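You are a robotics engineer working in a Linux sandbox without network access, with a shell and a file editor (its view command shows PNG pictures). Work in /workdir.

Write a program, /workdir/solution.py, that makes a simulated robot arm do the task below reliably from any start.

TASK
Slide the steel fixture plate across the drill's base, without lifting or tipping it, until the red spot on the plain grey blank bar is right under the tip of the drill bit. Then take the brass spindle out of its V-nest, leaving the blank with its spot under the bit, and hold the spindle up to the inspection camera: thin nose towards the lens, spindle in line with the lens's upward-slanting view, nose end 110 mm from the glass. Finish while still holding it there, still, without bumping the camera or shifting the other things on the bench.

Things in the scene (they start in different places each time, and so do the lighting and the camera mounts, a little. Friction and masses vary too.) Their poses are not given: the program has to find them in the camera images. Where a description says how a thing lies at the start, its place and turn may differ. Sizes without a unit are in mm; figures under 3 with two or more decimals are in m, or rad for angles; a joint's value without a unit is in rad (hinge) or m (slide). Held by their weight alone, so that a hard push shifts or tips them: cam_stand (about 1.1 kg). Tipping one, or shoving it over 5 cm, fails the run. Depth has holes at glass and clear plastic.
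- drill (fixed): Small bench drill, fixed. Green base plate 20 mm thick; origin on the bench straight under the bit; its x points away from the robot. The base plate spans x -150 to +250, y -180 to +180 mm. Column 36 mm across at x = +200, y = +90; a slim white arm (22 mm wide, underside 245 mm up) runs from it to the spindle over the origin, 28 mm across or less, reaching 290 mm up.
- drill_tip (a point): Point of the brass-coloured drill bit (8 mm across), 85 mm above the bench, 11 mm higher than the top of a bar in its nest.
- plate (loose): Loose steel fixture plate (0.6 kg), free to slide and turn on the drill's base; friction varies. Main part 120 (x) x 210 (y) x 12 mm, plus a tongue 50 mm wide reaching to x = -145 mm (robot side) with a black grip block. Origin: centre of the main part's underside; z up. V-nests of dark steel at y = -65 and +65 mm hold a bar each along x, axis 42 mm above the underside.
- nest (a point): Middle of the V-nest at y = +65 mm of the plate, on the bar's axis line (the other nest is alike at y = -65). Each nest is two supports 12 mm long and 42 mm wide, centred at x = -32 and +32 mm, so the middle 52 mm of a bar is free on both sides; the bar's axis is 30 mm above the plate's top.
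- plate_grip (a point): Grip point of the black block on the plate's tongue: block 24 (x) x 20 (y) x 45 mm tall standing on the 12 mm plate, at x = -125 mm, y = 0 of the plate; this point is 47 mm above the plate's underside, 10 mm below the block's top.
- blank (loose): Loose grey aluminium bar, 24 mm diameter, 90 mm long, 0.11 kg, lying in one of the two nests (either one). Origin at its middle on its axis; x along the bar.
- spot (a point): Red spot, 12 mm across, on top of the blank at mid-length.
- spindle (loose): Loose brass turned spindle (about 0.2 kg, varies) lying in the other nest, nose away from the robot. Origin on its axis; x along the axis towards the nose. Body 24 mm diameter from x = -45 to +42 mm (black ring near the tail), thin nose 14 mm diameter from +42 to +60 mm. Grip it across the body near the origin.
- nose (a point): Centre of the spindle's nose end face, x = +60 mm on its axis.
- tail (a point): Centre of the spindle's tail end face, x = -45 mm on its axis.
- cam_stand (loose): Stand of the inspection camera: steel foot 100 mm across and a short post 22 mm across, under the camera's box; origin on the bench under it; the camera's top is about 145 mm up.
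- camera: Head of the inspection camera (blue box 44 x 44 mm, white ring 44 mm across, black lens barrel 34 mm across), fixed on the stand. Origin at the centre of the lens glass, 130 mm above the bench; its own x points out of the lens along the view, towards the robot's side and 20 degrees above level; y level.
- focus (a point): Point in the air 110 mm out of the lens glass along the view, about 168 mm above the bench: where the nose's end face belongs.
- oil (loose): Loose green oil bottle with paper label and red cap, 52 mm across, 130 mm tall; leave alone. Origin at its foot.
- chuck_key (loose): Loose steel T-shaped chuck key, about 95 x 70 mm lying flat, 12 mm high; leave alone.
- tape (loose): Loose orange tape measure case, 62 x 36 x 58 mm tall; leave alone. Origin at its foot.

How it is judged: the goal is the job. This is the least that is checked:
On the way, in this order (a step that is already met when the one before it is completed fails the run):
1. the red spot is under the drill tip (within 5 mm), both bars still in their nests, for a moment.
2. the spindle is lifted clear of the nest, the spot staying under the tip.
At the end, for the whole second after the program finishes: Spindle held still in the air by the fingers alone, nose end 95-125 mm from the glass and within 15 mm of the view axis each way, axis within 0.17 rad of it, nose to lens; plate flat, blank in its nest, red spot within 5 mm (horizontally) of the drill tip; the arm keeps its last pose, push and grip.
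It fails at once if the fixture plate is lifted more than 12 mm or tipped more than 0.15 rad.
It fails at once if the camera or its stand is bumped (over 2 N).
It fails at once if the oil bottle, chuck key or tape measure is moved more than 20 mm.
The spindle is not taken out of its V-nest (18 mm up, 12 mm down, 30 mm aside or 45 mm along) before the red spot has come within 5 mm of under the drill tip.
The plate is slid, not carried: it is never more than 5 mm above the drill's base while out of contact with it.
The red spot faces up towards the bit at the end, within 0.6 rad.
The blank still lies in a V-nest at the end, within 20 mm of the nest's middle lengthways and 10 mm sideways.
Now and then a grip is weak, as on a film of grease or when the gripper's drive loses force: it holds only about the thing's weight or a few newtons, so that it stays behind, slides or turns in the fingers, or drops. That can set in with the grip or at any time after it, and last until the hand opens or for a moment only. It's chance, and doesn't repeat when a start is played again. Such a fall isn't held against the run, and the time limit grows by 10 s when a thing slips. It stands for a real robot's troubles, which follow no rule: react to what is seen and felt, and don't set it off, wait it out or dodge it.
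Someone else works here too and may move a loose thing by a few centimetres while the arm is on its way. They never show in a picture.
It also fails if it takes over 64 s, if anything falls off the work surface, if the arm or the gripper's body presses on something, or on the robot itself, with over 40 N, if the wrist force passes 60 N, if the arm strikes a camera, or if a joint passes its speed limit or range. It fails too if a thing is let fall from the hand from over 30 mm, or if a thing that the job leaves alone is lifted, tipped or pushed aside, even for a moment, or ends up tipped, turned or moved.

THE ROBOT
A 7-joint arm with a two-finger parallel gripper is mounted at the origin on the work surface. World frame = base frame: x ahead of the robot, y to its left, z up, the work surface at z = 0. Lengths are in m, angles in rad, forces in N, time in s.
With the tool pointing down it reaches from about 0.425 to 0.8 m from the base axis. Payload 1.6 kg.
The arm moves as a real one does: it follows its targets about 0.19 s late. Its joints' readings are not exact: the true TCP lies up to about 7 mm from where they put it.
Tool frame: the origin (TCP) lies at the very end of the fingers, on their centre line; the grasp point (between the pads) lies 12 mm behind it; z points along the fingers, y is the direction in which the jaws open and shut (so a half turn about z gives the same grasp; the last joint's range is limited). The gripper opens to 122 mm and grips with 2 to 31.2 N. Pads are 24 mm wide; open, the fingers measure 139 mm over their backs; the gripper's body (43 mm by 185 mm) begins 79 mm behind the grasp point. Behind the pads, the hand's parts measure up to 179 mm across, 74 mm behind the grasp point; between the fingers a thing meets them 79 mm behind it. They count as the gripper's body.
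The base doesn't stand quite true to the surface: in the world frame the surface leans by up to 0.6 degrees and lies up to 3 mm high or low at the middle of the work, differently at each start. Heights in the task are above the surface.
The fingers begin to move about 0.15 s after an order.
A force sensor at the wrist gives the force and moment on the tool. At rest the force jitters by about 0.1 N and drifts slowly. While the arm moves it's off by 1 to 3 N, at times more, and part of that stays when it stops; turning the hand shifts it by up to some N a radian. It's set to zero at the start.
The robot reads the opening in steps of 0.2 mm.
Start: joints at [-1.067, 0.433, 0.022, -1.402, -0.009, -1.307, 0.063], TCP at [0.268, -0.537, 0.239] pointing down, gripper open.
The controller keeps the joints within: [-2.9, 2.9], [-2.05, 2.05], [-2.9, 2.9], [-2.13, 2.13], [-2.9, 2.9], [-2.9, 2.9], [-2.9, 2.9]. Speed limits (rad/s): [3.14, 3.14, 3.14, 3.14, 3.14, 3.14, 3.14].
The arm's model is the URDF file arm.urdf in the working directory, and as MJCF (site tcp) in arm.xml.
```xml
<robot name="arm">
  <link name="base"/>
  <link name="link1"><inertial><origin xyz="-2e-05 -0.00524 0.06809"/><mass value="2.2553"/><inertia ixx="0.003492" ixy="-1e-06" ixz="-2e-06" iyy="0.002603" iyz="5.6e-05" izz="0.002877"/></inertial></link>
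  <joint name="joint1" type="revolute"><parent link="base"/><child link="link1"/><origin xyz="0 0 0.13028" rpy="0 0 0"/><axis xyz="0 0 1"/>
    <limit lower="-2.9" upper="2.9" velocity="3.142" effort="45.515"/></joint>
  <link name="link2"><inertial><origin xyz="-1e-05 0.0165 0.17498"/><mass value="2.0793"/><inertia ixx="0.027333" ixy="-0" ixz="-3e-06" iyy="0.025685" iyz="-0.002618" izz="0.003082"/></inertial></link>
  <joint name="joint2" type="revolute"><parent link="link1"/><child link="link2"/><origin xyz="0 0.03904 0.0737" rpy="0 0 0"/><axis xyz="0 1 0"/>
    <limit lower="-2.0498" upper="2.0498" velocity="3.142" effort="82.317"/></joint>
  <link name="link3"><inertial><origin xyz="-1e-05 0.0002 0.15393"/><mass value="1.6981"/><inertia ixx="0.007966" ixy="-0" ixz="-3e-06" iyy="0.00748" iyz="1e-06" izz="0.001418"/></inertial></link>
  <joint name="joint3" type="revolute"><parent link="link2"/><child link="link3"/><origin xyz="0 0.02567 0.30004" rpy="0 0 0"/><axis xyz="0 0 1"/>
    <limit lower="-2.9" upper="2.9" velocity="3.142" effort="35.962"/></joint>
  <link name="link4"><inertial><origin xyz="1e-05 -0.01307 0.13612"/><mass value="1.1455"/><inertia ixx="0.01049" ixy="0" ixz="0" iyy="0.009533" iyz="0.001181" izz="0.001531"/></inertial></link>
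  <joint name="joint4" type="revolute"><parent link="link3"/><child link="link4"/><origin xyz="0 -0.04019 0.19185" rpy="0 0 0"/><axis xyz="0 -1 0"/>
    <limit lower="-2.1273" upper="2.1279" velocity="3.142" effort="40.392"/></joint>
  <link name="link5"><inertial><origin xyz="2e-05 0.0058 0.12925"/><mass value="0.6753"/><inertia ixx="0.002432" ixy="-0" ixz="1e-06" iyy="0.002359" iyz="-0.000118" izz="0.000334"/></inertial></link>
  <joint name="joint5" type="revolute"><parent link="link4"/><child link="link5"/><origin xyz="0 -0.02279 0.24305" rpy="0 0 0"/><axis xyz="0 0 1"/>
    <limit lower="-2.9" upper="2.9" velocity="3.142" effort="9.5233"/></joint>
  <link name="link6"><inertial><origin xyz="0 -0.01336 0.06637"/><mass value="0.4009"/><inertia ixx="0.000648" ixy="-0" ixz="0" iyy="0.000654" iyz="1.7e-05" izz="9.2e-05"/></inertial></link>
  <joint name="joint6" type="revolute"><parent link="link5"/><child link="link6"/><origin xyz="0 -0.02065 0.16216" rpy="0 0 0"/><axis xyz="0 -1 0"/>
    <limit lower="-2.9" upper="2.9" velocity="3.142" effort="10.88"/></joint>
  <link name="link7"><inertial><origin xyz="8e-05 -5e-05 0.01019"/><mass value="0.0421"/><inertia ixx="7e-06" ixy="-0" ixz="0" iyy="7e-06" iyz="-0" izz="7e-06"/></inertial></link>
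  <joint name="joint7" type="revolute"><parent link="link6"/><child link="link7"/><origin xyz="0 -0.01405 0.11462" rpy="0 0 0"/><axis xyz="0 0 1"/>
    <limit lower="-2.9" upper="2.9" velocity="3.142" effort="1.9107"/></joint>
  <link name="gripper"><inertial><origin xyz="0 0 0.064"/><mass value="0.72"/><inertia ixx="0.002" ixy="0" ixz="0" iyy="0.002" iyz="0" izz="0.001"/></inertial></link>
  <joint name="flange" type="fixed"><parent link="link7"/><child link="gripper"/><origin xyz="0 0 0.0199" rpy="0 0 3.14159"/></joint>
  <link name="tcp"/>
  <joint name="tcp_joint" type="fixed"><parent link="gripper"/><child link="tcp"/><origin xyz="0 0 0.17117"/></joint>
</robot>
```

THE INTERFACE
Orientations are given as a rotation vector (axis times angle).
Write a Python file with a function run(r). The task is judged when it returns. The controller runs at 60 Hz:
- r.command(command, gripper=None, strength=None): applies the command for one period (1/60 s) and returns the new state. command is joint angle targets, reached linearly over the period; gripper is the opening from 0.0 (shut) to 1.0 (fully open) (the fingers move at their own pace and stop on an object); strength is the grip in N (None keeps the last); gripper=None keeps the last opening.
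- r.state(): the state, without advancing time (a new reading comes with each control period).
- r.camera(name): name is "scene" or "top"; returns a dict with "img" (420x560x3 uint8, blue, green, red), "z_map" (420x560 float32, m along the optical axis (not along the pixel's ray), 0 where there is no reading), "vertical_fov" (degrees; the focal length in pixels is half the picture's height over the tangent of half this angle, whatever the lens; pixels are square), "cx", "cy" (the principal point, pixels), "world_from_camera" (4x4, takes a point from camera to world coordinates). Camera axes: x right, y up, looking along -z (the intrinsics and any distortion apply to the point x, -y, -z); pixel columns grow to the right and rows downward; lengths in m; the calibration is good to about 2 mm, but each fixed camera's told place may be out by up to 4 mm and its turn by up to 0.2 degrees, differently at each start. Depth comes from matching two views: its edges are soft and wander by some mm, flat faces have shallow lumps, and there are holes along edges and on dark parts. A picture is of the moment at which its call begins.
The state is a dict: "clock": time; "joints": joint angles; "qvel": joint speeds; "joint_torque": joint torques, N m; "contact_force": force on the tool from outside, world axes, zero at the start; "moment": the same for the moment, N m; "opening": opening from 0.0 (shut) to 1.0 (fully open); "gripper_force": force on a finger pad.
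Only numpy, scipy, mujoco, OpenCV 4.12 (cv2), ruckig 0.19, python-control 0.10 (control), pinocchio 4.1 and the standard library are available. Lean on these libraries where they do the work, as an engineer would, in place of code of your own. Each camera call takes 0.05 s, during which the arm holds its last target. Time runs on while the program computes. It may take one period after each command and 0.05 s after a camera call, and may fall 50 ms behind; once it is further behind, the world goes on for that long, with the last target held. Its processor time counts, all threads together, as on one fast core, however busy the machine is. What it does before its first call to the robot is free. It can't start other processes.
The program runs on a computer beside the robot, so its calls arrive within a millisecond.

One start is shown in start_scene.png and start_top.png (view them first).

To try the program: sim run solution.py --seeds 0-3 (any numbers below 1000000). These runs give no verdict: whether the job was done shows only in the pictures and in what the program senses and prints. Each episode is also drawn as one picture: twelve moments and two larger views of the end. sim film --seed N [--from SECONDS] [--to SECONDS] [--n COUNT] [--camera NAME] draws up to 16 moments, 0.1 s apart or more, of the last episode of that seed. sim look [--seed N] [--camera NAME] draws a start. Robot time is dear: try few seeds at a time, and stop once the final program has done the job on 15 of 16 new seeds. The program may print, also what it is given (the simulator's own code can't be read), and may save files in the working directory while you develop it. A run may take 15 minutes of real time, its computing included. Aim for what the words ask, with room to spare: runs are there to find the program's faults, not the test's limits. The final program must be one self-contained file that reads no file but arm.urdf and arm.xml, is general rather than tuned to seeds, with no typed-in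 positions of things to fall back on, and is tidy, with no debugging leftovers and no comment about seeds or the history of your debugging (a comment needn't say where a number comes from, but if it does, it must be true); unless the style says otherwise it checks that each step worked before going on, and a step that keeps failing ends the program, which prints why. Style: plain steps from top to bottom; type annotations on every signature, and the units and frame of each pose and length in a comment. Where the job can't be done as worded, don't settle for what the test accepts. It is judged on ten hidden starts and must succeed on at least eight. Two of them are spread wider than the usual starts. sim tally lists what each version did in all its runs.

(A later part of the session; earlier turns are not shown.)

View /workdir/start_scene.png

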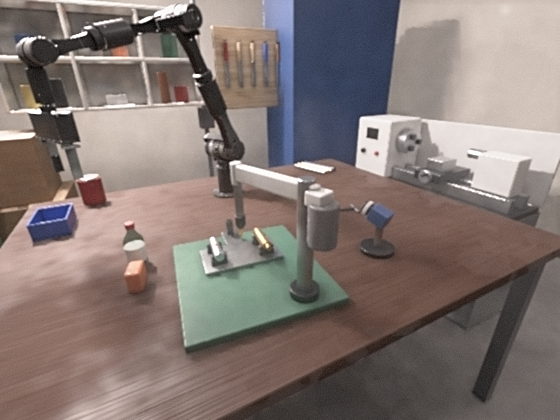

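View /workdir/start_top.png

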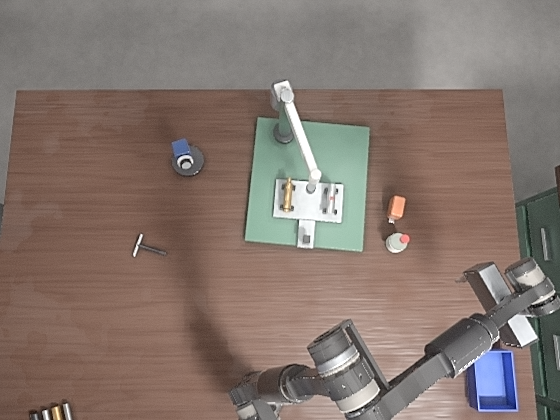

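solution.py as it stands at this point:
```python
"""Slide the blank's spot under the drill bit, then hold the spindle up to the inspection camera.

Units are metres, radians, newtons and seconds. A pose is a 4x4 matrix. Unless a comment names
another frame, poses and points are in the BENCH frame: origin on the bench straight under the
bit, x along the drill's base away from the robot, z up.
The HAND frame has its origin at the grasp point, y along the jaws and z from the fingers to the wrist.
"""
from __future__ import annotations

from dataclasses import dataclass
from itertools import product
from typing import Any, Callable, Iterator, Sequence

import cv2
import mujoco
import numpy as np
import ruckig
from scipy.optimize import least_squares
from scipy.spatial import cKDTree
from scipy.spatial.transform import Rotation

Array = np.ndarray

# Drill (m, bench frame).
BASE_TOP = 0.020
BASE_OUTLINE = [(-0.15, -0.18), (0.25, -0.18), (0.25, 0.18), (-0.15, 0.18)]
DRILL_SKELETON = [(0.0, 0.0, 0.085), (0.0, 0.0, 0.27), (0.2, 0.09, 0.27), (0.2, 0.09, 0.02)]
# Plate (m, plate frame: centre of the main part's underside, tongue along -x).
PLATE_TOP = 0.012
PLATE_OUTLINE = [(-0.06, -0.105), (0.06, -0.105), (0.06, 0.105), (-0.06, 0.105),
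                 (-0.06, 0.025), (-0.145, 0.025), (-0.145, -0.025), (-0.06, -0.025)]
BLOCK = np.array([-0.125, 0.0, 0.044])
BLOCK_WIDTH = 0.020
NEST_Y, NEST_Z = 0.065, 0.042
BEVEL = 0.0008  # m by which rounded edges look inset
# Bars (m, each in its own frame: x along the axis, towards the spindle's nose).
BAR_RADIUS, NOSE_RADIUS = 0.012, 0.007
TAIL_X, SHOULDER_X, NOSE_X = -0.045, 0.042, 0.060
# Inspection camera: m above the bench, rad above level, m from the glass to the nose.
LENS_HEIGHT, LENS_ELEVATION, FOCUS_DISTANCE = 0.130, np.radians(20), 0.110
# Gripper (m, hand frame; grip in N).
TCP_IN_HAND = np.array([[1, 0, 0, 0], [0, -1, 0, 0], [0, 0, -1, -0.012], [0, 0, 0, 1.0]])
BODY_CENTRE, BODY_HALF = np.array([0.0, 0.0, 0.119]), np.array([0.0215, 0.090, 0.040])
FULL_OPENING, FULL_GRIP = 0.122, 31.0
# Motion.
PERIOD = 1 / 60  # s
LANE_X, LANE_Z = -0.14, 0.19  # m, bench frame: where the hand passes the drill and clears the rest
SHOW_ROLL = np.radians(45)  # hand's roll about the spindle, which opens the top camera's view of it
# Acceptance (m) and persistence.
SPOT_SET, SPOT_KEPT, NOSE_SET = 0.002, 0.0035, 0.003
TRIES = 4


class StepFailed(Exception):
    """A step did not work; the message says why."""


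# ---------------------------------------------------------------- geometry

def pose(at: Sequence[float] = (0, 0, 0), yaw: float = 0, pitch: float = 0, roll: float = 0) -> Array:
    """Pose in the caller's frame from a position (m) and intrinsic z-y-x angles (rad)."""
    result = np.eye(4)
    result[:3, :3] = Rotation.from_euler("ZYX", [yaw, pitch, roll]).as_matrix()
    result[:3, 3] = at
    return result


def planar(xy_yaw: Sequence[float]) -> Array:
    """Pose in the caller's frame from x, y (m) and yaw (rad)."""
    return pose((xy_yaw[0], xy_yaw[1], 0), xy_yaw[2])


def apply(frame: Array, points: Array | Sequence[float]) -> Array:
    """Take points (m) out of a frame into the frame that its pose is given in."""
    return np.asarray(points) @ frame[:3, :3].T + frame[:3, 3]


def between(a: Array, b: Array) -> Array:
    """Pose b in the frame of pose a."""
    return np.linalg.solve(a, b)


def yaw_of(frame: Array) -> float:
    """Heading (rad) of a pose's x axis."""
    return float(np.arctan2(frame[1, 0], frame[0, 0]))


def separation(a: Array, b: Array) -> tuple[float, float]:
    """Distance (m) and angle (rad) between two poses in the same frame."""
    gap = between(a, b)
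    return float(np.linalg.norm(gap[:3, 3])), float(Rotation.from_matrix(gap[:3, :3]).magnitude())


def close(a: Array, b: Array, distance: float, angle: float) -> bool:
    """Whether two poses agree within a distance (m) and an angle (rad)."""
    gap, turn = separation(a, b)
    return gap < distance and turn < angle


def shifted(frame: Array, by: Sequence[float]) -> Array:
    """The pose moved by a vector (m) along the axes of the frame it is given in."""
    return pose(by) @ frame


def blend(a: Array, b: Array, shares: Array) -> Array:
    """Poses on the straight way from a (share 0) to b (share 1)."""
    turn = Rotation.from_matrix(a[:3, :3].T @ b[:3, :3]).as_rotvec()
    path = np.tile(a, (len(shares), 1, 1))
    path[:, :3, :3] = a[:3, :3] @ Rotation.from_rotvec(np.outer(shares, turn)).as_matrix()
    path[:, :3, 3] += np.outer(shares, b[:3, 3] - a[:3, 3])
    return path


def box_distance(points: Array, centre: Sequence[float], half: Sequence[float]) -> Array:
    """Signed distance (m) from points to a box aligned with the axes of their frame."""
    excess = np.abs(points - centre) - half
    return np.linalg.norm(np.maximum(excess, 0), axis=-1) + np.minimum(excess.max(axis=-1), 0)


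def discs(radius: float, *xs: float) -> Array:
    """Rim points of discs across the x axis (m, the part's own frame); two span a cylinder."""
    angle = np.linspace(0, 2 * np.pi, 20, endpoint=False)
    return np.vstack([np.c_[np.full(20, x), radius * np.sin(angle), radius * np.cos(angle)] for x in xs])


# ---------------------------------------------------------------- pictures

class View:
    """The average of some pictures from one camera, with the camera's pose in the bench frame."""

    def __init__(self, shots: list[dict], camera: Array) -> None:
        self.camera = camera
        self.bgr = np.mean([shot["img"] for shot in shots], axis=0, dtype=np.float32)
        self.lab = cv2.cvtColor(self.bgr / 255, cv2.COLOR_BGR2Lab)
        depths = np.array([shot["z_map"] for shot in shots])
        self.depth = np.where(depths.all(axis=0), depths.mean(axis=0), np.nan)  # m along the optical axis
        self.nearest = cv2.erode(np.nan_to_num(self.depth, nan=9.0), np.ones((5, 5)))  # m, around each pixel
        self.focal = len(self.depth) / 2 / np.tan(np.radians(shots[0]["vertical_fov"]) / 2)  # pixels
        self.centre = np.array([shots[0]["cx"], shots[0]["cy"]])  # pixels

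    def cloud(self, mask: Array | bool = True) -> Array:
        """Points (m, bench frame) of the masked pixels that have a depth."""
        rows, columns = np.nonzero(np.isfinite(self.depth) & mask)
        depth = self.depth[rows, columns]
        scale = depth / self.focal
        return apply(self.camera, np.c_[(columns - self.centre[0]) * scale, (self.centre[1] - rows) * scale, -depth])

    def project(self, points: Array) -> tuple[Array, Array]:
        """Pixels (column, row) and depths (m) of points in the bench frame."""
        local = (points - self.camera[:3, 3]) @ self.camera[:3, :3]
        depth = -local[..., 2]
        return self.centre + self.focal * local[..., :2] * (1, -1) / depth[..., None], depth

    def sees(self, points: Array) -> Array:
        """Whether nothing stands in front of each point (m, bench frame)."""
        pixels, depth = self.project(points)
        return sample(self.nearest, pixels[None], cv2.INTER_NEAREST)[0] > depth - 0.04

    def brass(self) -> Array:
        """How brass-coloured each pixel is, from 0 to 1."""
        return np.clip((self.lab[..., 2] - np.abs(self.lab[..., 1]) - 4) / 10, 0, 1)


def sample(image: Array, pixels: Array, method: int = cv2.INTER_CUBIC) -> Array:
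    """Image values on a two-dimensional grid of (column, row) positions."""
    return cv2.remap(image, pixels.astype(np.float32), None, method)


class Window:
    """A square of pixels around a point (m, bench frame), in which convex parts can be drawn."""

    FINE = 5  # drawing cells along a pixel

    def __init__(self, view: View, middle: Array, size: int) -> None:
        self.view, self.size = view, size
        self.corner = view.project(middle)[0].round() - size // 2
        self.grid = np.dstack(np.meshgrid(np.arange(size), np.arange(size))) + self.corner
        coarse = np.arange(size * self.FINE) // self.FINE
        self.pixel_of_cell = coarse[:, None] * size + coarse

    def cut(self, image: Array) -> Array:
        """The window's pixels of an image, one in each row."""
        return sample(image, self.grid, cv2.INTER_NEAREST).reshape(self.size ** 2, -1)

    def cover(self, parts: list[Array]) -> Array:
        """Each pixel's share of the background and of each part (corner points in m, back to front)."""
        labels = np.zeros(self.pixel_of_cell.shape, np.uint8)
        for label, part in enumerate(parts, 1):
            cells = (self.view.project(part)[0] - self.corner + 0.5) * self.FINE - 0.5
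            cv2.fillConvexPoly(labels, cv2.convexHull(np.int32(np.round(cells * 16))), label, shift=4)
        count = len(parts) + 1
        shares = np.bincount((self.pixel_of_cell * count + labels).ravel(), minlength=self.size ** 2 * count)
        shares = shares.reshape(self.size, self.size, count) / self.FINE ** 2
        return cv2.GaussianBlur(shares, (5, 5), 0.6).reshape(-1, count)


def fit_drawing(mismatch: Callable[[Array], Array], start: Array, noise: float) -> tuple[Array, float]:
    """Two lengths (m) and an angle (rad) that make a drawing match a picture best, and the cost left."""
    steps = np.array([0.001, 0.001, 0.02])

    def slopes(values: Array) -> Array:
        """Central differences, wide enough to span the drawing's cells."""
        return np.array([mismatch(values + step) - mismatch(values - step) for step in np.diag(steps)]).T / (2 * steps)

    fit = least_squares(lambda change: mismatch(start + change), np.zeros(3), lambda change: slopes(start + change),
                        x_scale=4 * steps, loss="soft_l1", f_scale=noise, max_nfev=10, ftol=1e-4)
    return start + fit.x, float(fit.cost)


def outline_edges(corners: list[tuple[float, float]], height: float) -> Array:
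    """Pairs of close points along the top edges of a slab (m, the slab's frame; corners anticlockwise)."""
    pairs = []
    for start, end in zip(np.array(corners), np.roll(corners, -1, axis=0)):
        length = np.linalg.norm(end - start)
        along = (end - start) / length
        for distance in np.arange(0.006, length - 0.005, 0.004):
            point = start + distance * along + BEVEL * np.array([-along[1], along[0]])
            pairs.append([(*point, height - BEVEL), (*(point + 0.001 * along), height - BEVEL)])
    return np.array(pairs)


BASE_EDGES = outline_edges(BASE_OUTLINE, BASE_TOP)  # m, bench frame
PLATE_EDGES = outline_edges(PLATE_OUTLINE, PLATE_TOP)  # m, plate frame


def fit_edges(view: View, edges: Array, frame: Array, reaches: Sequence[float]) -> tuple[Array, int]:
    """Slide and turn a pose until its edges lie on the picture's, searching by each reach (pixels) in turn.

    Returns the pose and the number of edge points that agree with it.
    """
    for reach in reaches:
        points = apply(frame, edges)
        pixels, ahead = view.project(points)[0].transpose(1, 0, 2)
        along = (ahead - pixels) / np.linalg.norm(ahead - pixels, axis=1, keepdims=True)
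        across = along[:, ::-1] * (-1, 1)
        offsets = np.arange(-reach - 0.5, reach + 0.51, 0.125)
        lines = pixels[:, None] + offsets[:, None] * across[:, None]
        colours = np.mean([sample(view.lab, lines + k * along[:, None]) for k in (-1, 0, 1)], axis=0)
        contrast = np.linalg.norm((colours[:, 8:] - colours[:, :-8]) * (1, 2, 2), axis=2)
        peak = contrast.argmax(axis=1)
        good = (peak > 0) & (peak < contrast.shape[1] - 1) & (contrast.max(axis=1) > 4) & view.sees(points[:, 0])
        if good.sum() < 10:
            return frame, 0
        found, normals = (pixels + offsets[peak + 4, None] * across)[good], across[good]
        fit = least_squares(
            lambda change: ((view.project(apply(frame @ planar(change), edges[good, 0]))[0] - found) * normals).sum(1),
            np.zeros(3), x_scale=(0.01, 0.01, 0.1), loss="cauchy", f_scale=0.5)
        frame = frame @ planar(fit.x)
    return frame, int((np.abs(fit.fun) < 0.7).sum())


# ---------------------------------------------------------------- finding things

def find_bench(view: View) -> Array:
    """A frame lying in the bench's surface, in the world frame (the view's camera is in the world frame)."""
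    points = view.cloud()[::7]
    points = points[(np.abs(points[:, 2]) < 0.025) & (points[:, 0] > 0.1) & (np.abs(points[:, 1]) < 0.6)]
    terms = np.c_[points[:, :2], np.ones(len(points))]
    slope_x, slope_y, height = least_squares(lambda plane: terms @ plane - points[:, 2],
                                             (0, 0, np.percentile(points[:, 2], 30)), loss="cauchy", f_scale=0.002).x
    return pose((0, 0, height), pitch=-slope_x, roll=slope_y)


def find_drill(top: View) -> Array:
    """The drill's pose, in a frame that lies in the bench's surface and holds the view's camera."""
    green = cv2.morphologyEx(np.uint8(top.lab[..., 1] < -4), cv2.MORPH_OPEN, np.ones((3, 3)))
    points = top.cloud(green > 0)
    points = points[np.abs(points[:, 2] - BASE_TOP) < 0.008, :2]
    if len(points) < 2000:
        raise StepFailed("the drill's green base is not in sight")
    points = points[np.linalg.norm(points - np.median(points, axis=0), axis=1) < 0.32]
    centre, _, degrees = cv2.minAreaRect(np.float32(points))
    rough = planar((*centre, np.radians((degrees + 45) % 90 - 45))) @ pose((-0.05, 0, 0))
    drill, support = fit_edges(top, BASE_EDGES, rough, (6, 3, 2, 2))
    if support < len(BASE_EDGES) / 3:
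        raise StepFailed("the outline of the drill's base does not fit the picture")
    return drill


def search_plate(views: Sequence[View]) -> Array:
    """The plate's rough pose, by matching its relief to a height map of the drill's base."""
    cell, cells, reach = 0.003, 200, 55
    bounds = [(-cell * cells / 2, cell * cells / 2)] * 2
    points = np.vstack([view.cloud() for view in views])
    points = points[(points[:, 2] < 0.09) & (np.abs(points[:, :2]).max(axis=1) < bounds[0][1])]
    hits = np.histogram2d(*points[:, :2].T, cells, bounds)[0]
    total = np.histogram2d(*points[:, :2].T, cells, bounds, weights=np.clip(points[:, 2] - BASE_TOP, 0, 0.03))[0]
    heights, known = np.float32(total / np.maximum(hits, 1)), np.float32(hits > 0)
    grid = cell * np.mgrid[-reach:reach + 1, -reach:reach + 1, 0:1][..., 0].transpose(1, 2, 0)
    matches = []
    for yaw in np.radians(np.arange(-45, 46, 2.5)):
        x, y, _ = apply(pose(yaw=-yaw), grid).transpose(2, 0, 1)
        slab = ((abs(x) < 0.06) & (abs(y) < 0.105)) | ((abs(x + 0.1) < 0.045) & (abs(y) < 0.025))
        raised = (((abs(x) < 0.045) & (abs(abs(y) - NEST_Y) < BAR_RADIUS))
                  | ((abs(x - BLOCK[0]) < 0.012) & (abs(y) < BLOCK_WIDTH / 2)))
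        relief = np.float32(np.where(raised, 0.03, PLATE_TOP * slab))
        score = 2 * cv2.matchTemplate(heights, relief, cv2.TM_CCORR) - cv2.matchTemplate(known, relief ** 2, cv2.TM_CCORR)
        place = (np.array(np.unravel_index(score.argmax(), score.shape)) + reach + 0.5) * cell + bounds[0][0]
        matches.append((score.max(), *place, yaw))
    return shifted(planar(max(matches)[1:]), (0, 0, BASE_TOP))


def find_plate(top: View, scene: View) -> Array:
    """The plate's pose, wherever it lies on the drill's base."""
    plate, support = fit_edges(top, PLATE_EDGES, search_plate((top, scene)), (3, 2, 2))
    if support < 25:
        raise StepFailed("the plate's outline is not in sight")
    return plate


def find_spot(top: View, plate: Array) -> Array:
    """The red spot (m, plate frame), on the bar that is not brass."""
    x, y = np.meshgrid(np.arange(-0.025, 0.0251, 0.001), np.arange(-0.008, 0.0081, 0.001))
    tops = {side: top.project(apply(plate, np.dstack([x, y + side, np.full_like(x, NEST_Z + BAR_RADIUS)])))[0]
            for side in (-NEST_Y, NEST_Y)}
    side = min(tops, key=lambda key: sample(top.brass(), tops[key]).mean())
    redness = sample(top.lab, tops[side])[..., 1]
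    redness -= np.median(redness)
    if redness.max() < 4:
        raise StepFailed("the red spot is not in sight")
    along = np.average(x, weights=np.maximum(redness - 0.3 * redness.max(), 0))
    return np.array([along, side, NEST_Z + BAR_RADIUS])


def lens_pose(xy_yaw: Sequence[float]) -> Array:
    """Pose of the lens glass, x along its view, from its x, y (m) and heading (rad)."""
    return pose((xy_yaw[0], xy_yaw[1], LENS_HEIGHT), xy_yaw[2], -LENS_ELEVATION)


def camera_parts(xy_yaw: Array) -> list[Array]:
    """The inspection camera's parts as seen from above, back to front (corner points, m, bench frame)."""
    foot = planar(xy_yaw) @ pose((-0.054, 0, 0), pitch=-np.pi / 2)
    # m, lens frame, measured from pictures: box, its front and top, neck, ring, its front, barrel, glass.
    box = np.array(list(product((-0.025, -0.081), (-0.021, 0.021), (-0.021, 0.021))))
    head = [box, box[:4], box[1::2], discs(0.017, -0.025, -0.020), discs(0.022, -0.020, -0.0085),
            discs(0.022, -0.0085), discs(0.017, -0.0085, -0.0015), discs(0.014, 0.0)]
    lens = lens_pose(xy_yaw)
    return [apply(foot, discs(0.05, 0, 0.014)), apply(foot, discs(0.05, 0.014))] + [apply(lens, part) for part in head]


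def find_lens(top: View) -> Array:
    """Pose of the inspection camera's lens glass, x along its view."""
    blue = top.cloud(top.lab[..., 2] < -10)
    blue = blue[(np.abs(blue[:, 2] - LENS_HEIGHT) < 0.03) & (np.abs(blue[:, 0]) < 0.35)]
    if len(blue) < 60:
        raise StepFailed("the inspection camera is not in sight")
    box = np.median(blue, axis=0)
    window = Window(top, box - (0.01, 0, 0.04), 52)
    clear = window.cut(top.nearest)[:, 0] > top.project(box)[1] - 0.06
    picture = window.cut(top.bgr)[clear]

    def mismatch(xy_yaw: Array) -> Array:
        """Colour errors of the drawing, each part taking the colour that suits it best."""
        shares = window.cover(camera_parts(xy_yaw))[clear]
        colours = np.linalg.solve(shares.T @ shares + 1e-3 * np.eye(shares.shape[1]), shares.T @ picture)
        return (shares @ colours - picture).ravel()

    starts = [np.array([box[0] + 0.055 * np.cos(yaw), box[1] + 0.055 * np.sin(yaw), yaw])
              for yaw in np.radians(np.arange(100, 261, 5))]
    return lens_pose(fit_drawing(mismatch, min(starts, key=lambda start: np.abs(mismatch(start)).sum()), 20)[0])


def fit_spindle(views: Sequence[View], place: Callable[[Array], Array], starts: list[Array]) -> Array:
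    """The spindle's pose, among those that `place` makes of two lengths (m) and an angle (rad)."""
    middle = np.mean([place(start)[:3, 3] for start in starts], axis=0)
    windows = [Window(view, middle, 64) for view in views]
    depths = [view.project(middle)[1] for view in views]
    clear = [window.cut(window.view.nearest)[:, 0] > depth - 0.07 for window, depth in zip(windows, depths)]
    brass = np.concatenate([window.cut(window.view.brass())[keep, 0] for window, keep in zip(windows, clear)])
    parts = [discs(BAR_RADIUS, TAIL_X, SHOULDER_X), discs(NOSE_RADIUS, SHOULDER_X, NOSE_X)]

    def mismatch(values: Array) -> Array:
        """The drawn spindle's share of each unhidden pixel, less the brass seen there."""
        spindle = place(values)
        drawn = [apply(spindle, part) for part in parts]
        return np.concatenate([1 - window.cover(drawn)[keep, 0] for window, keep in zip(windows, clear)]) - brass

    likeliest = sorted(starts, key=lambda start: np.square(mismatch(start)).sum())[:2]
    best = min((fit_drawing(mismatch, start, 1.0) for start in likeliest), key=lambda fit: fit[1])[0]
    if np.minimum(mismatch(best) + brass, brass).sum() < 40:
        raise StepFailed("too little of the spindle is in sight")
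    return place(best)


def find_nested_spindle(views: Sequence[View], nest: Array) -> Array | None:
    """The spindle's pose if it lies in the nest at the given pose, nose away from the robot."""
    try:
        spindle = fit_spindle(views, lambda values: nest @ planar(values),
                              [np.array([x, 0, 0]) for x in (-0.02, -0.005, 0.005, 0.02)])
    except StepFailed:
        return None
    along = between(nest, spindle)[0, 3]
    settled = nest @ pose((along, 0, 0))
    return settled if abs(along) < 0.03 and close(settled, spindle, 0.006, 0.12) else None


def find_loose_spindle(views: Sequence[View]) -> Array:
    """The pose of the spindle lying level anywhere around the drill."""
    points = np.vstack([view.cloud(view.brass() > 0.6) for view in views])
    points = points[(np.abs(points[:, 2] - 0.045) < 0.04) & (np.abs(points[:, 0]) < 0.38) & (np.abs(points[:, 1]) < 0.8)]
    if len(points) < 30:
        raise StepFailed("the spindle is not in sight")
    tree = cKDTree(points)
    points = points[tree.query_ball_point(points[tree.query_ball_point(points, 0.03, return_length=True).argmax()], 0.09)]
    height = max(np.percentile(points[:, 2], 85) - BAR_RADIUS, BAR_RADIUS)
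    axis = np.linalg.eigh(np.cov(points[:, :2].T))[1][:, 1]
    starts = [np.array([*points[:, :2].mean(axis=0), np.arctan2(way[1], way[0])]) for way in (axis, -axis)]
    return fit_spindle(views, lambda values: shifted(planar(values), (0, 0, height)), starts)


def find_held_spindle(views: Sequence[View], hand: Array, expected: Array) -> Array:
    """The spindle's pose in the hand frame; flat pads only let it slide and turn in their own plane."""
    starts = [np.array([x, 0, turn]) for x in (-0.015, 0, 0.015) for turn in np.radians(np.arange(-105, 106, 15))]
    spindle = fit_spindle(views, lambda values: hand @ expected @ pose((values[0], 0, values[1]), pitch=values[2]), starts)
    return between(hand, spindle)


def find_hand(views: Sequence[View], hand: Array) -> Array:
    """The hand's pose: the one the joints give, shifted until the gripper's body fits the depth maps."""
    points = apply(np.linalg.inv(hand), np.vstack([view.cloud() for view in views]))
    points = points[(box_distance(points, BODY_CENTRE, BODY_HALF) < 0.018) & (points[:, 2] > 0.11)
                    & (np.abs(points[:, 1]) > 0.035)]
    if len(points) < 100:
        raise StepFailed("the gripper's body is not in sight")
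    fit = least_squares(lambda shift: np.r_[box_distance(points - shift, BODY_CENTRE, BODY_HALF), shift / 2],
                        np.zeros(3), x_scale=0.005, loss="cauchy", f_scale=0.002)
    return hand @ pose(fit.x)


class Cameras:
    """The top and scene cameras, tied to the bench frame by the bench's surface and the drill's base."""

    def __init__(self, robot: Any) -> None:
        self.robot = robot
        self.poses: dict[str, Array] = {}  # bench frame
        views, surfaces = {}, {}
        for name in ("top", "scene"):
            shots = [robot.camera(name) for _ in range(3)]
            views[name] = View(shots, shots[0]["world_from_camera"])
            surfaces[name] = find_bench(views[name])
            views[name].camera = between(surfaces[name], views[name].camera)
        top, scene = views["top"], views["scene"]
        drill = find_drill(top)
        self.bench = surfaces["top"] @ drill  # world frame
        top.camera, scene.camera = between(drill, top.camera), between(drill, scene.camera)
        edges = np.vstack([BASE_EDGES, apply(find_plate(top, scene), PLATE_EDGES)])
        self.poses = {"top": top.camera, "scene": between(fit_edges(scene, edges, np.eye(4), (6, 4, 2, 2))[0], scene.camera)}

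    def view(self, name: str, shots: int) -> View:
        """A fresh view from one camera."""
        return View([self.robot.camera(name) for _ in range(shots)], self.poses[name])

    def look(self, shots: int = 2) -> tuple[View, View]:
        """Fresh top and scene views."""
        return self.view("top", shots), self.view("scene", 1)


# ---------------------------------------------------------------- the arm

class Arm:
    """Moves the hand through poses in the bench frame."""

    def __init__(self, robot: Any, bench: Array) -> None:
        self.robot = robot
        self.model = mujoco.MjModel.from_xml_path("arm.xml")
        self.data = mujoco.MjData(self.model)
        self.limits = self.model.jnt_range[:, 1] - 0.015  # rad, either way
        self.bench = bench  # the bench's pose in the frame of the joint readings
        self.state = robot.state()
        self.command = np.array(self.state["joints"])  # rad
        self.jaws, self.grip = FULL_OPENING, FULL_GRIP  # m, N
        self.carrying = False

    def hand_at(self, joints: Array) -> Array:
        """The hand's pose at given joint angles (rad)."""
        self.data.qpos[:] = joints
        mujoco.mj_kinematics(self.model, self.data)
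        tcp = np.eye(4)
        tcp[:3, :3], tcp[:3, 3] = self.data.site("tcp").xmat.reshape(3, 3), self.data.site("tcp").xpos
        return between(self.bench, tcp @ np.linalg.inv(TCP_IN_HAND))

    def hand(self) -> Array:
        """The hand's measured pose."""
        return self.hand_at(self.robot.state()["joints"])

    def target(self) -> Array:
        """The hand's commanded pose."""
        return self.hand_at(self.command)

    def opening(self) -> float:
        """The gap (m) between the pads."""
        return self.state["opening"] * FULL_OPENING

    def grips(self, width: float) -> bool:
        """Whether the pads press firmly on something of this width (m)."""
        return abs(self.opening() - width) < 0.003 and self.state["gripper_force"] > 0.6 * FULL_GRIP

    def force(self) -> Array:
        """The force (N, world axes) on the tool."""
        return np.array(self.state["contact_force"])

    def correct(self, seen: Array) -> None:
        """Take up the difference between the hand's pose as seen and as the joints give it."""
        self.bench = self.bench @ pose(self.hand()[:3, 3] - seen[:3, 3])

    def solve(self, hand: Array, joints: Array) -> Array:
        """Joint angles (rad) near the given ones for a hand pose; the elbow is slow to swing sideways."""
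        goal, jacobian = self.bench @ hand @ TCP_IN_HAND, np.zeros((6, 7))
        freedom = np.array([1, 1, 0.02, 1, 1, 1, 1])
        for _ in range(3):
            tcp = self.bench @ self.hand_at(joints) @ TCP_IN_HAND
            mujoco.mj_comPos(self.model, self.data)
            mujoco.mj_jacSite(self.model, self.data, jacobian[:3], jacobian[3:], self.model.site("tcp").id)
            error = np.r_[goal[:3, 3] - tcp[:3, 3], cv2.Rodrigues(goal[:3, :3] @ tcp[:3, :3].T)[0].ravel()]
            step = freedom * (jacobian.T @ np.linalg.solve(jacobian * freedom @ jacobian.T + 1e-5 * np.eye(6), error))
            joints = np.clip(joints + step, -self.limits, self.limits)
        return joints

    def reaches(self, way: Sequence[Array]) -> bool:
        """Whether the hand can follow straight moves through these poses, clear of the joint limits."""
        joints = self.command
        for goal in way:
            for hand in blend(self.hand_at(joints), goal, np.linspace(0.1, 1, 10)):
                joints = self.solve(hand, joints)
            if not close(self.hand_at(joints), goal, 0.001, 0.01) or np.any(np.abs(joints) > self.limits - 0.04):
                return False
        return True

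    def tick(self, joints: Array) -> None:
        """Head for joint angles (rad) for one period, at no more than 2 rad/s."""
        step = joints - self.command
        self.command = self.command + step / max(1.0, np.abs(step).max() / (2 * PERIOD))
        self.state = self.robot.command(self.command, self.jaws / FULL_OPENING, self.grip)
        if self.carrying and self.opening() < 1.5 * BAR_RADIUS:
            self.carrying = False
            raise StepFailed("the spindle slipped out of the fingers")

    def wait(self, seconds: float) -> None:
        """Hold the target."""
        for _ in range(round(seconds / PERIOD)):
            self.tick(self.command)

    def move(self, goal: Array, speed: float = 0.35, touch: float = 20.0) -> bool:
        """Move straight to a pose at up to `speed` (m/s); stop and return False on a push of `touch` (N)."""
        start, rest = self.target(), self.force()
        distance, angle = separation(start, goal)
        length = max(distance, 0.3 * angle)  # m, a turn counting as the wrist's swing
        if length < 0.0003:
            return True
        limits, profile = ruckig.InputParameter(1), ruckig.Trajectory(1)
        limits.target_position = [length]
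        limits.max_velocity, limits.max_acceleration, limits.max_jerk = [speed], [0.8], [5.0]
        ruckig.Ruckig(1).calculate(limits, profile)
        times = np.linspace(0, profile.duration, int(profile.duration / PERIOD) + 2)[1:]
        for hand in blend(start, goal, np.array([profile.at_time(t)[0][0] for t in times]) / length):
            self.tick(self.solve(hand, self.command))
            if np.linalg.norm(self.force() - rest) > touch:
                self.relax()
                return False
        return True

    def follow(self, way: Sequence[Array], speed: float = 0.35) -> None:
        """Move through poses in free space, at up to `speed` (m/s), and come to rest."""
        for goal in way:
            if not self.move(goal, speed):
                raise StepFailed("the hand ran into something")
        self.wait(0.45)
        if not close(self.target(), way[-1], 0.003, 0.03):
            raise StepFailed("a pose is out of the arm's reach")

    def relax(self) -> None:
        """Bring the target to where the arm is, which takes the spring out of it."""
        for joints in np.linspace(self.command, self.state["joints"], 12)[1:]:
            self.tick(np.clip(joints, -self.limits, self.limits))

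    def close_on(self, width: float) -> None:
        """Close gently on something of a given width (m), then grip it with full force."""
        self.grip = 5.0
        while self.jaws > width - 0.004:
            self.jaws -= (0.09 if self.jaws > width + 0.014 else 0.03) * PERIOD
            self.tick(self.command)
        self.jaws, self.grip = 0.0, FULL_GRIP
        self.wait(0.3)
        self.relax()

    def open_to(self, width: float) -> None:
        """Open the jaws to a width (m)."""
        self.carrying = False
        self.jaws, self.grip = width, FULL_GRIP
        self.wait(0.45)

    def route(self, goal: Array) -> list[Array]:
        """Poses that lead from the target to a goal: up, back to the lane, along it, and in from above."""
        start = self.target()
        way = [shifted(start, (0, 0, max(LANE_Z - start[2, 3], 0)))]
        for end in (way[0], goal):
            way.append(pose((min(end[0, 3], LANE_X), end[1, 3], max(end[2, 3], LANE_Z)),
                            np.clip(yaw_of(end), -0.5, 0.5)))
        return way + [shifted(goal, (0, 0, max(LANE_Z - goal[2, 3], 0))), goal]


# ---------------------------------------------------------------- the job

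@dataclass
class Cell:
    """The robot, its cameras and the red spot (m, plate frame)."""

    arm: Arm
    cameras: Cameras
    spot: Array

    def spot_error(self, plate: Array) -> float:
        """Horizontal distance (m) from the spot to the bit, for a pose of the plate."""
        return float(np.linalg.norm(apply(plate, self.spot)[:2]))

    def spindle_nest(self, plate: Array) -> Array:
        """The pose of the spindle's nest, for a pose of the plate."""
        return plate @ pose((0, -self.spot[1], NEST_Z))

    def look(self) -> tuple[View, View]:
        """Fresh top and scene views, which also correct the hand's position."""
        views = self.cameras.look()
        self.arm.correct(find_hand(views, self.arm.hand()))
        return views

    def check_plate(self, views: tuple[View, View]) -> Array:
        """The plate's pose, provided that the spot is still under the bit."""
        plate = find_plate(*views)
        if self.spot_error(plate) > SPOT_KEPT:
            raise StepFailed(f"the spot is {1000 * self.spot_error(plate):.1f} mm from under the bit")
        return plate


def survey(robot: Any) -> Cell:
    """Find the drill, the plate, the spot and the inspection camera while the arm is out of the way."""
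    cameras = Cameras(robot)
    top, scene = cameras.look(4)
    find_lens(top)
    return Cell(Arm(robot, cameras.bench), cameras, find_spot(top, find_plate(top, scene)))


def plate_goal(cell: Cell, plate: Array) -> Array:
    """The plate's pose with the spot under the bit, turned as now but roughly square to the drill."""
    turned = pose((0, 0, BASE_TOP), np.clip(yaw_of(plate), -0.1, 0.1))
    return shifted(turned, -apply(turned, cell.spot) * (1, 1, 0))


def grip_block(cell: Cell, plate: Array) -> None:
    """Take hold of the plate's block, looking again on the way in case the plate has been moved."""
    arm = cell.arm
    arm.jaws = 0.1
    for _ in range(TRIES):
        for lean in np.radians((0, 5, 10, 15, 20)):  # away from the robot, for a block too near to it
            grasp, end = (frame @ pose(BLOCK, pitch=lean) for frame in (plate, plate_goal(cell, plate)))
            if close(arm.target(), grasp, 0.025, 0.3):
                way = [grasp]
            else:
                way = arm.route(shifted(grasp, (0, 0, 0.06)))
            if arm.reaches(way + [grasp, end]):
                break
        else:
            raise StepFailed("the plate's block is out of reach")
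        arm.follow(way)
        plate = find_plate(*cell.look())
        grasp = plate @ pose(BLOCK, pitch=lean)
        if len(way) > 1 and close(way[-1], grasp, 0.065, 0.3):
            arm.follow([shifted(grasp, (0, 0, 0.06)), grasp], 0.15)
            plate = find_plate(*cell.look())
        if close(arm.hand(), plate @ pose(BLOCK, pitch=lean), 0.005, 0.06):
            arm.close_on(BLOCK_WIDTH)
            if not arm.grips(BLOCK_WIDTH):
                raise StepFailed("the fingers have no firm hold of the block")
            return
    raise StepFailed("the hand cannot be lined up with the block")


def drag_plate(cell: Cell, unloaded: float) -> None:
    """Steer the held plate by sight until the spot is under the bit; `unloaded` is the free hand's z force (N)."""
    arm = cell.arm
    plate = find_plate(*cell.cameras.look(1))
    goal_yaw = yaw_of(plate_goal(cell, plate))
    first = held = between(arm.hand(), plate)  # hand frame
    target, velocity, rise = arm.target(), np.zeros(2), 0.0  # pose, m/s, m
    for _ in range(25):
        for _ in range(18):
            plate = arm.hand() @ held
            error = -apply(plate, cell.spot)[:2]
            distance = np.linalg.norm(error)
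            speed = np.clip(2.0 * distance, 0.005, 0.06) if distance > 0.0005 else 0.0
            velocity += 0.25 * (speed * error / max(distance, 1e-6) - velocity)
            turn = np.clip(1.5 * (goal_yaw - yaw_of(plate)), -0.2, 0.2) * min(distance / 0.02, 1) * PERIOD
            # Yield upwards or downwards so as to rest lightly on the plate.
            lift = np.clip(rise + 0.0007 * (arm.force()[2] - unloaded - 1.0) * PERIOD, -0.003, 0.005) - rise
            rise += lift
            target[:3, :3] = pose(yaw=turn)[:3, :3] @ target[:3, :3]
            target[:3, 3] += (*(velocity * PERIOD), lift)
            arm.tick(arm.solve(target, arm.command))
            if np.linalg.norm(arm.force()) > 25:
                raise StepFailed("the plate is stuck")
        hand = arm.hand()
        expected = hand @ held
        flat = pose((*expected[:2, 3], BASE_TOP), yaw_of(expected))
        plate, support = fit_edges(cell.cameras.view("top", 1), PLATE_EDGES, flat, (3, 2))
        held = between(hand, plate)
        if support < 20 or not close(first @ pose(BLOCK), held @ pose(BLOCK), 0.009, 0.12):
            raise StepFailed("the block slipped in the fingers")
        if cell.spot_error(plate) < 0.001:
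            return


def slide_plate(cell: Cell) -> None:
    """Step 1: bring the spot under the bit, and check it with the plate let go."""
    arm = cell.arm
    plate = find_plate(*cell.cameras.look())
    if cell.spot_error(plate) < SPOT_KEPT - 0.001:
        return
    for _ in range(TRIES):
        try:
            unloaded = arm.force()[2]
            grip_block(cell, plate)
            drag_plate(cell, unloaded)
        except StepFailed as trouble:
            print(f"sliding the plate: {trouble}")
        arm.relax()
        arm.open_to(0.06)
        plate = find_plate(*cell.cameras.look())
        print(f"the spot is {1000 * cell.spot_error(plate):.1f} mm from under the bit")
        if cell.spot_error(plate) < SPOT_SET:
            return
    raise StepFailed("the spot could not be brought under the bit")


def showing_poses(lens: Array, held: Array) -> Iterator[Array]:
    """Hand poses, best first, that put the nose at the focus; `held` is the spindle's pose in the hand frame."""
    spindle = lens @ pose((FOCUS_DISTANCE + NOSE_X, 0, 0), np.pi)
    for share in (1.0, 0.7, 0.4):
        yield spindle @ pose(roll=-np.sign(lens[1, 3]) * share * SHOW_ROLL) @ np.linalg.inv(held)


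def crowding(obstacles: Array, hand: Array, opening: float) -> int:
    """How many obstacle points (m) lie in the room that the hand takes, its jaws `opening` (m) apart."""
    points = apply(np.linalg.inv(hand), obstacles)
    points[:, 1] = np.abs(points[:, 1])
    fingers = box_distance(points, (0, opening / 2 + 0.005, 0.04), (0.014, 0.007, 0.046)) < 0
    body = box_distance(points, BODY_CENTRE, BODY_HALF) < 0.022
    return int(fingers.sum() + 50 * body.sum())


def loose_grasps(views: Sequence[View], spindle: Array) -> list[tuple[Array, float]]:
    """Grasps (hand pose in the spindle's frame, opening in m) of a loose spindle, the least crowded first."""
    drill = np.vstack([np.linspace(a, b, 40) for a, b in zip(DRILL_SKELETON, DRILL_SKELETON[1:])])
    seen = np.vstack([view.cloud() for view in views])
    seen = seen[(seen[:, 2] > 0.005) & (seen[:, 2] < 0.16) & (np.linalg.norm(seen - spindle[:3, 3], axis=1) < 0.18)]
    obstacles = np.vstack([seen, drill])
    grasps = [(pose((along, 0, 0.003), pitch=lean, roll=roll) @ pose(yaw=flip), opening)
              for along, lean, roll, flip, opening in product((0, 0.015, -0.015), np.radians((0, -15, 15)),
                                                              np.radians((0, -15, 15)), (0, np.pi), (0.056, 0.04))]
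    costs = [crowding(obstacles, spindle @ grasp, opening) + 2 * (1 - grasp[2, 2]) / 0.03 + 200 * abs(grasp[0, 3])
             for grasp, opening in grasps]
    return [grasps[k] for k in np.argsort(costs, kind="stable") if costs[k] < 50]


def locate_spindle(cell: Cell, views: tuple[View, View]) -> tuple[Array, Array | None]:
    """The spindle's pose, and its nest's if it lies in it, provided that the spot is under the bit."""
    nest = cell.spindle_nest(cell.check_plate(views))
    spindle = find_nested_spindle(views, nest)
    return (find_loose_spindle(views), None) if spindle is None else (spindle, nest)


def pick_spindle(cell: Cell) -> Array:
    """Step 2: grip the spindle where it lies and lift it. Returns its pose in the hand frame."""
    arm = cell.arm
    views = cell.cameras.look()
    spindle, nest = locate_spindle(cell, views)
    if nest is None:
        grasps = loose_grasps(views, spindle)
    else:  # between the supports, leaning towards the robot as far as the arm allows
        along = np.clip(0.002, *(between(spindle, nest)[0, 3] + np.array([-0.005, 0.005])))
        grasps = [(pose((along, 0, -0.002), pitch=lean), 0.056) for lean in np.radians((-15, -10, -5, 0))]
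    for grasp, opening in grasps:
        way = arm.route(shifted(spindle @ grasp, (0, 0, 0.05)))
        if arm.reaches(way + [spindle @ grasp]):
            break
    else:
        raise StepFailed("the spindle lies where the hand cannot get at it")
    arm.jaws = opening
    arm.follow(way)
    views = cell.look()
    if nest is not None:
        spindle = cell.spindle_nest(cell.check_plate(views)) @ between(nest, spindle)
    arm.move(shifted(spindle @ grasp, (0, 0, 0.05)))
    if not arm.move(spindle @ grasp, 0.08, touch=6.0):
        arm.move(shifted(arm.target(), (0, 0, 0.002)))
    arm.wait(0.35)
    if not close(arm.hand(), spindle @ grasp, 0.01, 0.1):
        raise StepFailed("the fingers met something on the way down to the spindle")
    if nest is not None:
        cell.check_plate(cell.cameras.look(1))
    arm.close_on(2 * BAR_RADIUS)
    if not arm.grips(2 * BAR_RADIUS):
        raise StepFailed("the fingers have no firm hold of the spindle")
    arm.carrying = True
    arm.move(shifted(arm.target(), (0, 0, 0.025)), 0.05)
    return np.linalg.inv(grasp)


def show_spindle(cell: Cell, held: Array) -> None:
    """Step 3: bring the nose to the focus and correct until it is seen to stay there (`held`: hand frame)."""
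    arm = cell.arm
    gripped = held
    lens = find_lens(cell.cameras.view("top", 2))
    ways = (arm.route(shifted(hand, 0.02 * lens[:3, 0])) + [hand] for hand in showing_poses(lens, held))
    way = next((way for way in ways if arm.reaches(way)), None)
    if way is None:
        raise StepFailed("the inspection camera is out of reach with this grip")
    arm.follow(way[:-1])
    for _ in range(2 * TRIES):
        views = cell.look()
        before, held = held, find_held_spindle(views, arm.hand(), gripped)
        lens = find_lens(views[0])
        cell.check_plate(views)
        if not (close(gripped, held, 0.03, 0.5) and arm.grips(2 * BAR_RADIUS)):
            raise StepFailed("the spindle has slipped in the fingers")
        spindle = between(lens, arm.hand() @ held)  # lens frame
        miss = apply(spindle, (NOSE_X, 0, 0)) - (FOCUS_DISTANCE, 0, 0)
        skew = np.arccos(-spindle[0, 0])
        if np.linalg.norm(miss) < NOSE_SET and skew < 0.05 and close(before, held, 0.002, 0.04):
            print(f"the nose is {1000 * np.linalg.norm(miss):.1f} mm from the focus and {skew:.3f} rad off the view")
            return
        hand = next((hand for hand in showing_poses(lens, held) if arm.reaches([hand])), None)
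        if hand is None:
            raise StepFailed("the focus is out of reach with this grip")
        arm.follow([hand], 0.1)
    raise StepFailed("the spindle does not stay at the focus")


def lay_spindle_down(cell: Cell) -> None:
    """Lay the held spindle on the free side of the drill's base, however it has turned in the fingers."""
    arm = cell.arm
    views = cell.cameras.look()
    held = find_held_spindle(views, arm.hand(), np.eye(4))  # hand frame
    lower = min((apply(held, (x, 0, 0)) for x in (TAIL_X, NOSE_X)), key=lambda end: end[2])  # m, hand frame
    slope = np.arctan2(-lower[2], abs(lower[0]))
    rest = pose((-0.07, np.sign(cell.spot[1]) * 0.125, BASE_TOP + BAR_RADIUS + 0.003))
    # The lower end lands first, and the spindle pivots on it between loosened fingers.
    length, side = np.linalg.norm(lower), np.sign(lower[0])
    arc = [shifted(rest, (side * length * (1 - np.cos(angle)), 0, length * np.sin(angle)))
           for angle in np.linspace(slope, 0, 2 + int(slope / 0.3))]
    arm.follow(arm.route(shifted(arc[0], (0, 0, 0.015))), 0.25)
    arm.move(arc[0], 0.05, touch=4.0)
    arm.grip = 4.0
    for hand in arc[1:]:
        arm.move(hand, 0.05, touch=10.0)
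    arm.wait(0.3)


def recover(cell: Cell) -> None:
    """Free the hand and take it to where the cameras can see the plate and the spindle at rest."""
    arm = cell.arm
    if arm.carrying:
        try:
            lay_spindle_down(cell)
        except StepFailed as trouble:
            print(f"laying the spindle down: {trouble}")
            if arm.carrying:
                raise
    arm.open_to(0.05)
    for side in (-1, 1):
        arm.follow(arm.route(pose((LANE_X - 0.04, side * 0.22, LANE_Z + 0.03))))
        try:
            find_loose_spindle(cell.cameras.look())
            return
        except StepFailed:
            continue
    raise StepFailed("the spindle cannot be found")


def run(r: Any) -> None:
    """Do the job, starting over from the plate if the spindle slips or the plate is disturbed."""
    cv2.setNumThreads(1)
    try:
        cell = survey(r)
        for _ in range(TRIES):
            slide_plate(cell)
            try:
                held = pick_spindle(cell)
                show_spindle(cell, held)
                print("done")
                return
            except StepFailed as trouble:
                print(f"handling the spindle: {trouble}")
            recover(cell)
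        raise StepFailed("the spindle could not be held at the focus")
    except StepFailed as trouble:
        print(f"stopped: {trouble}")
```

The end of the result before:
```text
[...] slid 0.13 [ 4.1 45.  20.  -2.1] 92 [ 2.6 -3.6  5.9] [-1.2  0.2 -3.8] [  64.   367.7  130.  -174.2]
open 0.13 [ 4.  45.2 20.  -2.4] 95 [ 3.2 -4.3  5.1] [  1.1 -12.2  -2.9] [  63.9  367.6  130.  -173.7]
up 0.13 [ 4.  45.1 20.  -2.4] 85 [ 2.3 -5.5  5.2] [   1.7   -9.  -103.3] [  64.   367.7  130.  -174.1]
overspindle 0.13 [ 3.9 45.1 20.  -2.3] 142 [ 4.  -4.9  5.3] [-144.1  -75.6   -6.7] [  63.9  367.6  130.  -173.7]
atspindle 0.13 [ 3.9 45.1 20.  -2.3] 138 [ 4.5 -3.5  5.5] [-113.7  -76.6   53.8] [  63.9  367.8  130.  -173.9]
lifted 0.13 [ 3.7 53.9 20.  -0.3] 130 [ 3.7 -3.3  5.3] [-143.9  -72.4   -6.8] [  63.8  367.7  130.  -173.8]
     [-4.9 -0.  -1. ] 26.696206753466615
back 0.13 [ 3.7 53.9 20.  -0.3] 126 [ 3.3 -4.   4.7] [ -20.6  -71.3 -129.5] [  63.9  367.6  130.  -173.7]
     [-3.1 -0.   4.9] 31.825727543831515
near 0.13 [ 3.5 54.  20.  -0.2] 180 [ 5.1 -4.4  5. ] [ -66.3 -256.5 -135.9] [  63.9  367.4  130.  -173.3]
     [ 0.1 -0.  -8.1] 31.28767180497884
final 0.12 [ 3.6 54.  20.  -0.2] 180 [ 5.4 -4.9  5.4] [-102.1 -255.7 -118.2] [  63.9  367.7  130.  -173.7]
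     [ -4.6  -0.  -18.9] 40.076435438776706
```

```bash
cd /workdir; cat > dev/wrap.txt <<'E'

# ---- dev wrapper
import pickle
np.set_printoptions(precision=1,suppress=True)
_run=run
class Proxy:
    def __init__(s,r): s.r=r;s.L=[];s.last={};s.hook=None
    def command(s,q,g=None,st=None):
        if s.hook: g,st=s.hook(g,st)
        x=s.r.command(q,g,st);s.L.append(dict(x,cmd=np.array(q),g=g));return x
    def state(s): return s.r.state()
    def camera(s,n): s.last[n]=s.r.camera(n);return s.last[n]
def _xy(T): return np.r_[T[:3,3]*1e3,np.degrees(Rotation.from_matrix(T[:3,:3]).as_euler('ZYX'))]
def run(r):
    p=Proxy(r);G=globals();K={'pics':[]}
    def wrap(n,show=lambda o,a:''):
        f=G[n]
        def g(*a):
            t=r.state()['clock']
            if n in INJECT: INJECT[n](p,a)
            o=f(*a);print(f'[{t:.1f}-{r.state()["clock"]:.1f}] {n}',show(o,a))
            if n=='survey':K['cell']=o
            if n in('find_held_spindle','find_loose_spindle') and len(K['pics'])<14:K['pics'].append((n,dict(p.last),r.state(),o,a[1:]))
            return o
        G[n]=g
    wrap('survey',lambda o,a:(_xy(o.cameras.bench),o.spot*1e3))
    for n in('grip_block','drag_plate','pick_spindle','lay_spindle_down','recover'):wrap(n)
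    wrap('show_spindle',lambda o,a:('spot',round(1e3*a[0].spot_error(find_plate(*a[0].cameras.look())),1),r.state()['joints'],'offset',_xy(between(a[0].arm.bench,a[0].cameras.bench))[:3]))
    for n in('find_held_spindle','find_loose_spindle'):wrap(n,lambda o,a:_xy(o))
    try:_run(p)
    finally:
        tag=int(K['cell'].cameras.bench[0,3]*1e4);print('tag',tag)
        pickle.dump(dict(L=p.L,pics=K['pics'],poses=K['cell'].cameras.poses,bench=K['cell'].arm.bench),open(f'dev/r_{tag}.pkl','wb'))
INJECT={}
E
rm dev/pic_2714_{grip,slid,up}.pkl; cat solution.py dev/wrap.txt > dev/w.py; sim run dev/w.py --seeds 0-1
```

```text
seed 0: ran (59.83 s, 2.48 s of it while the program computed)
  peaks (forces smoothed over 0.04 s; joint_speed as a share of its limit): {'wrist_N': 10.83, 'joint_speed': 0.35}
  printed:
    [0.0-1.0] survey (array([613.1, -31.7,   8.1,   8.6,  -0.1,   0.4]), array([  0.2, -65. ,  54. ]))
    [1.3-10.6] grip_block 
    [10.6-19.5] drag_plate 
    the spot is 5.3 mm from under the bit
    [20.4-23.3] grip_block 
    [23.3-32.3] drag_plate 
    the spot is 6.0 mm from under the bit
    [33.1-36.0] grip_block 
    [36.0-44.9] drag_plate 
    the spot is 7.8 mm from under the bit
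    [45.8-48.6] grip_block 
    [48.6-57.6] drag_plate 
    the spot is 7.6 mm from under the bit
    stopped: the spot could not be brought under the bit
    tag 6130
seed 1: ran (55.73 s, 2.62 s of it while the program computed)
  peaks (forces smoothed over 0.04 s; joint_speed as a share of its limit): {'wrist_N': 9.83, 'joint_speed': 0.37}
  printed:
    [0.0-1.0] survey (array([ 594.2, -154.1,   -1.7,   -0.4,    0.5,    0.2]), array([  0.2, -65. ,  54. ]))
    [1.3-9.9] grip_block 
    [9.9-18.8] drag_plate 
    the spot is 8.2 mm from under the bit
    [19.7-22.5] grip_block 
    [22.5-28.0] drag_plate 
    the spot is 2.1 mm from under the bit
    [28.9-31.8] grip_block 
    [31.8-40.8] drag_plate 
    the spot is 10.0 mm from under the bit
    [41.6-44.5] grip_block 
    [44.5-53.5] drag_plate 
    the spot is 10.4 mm from under the bit
    stopped: the spot could not be brought under the bit
    tag 5942
seed 0 drawn, picture: /workdir/pics/film_10_0.png
seed 1 drawn, picture: /workdir/pics/film_10_1.png
2 run
```

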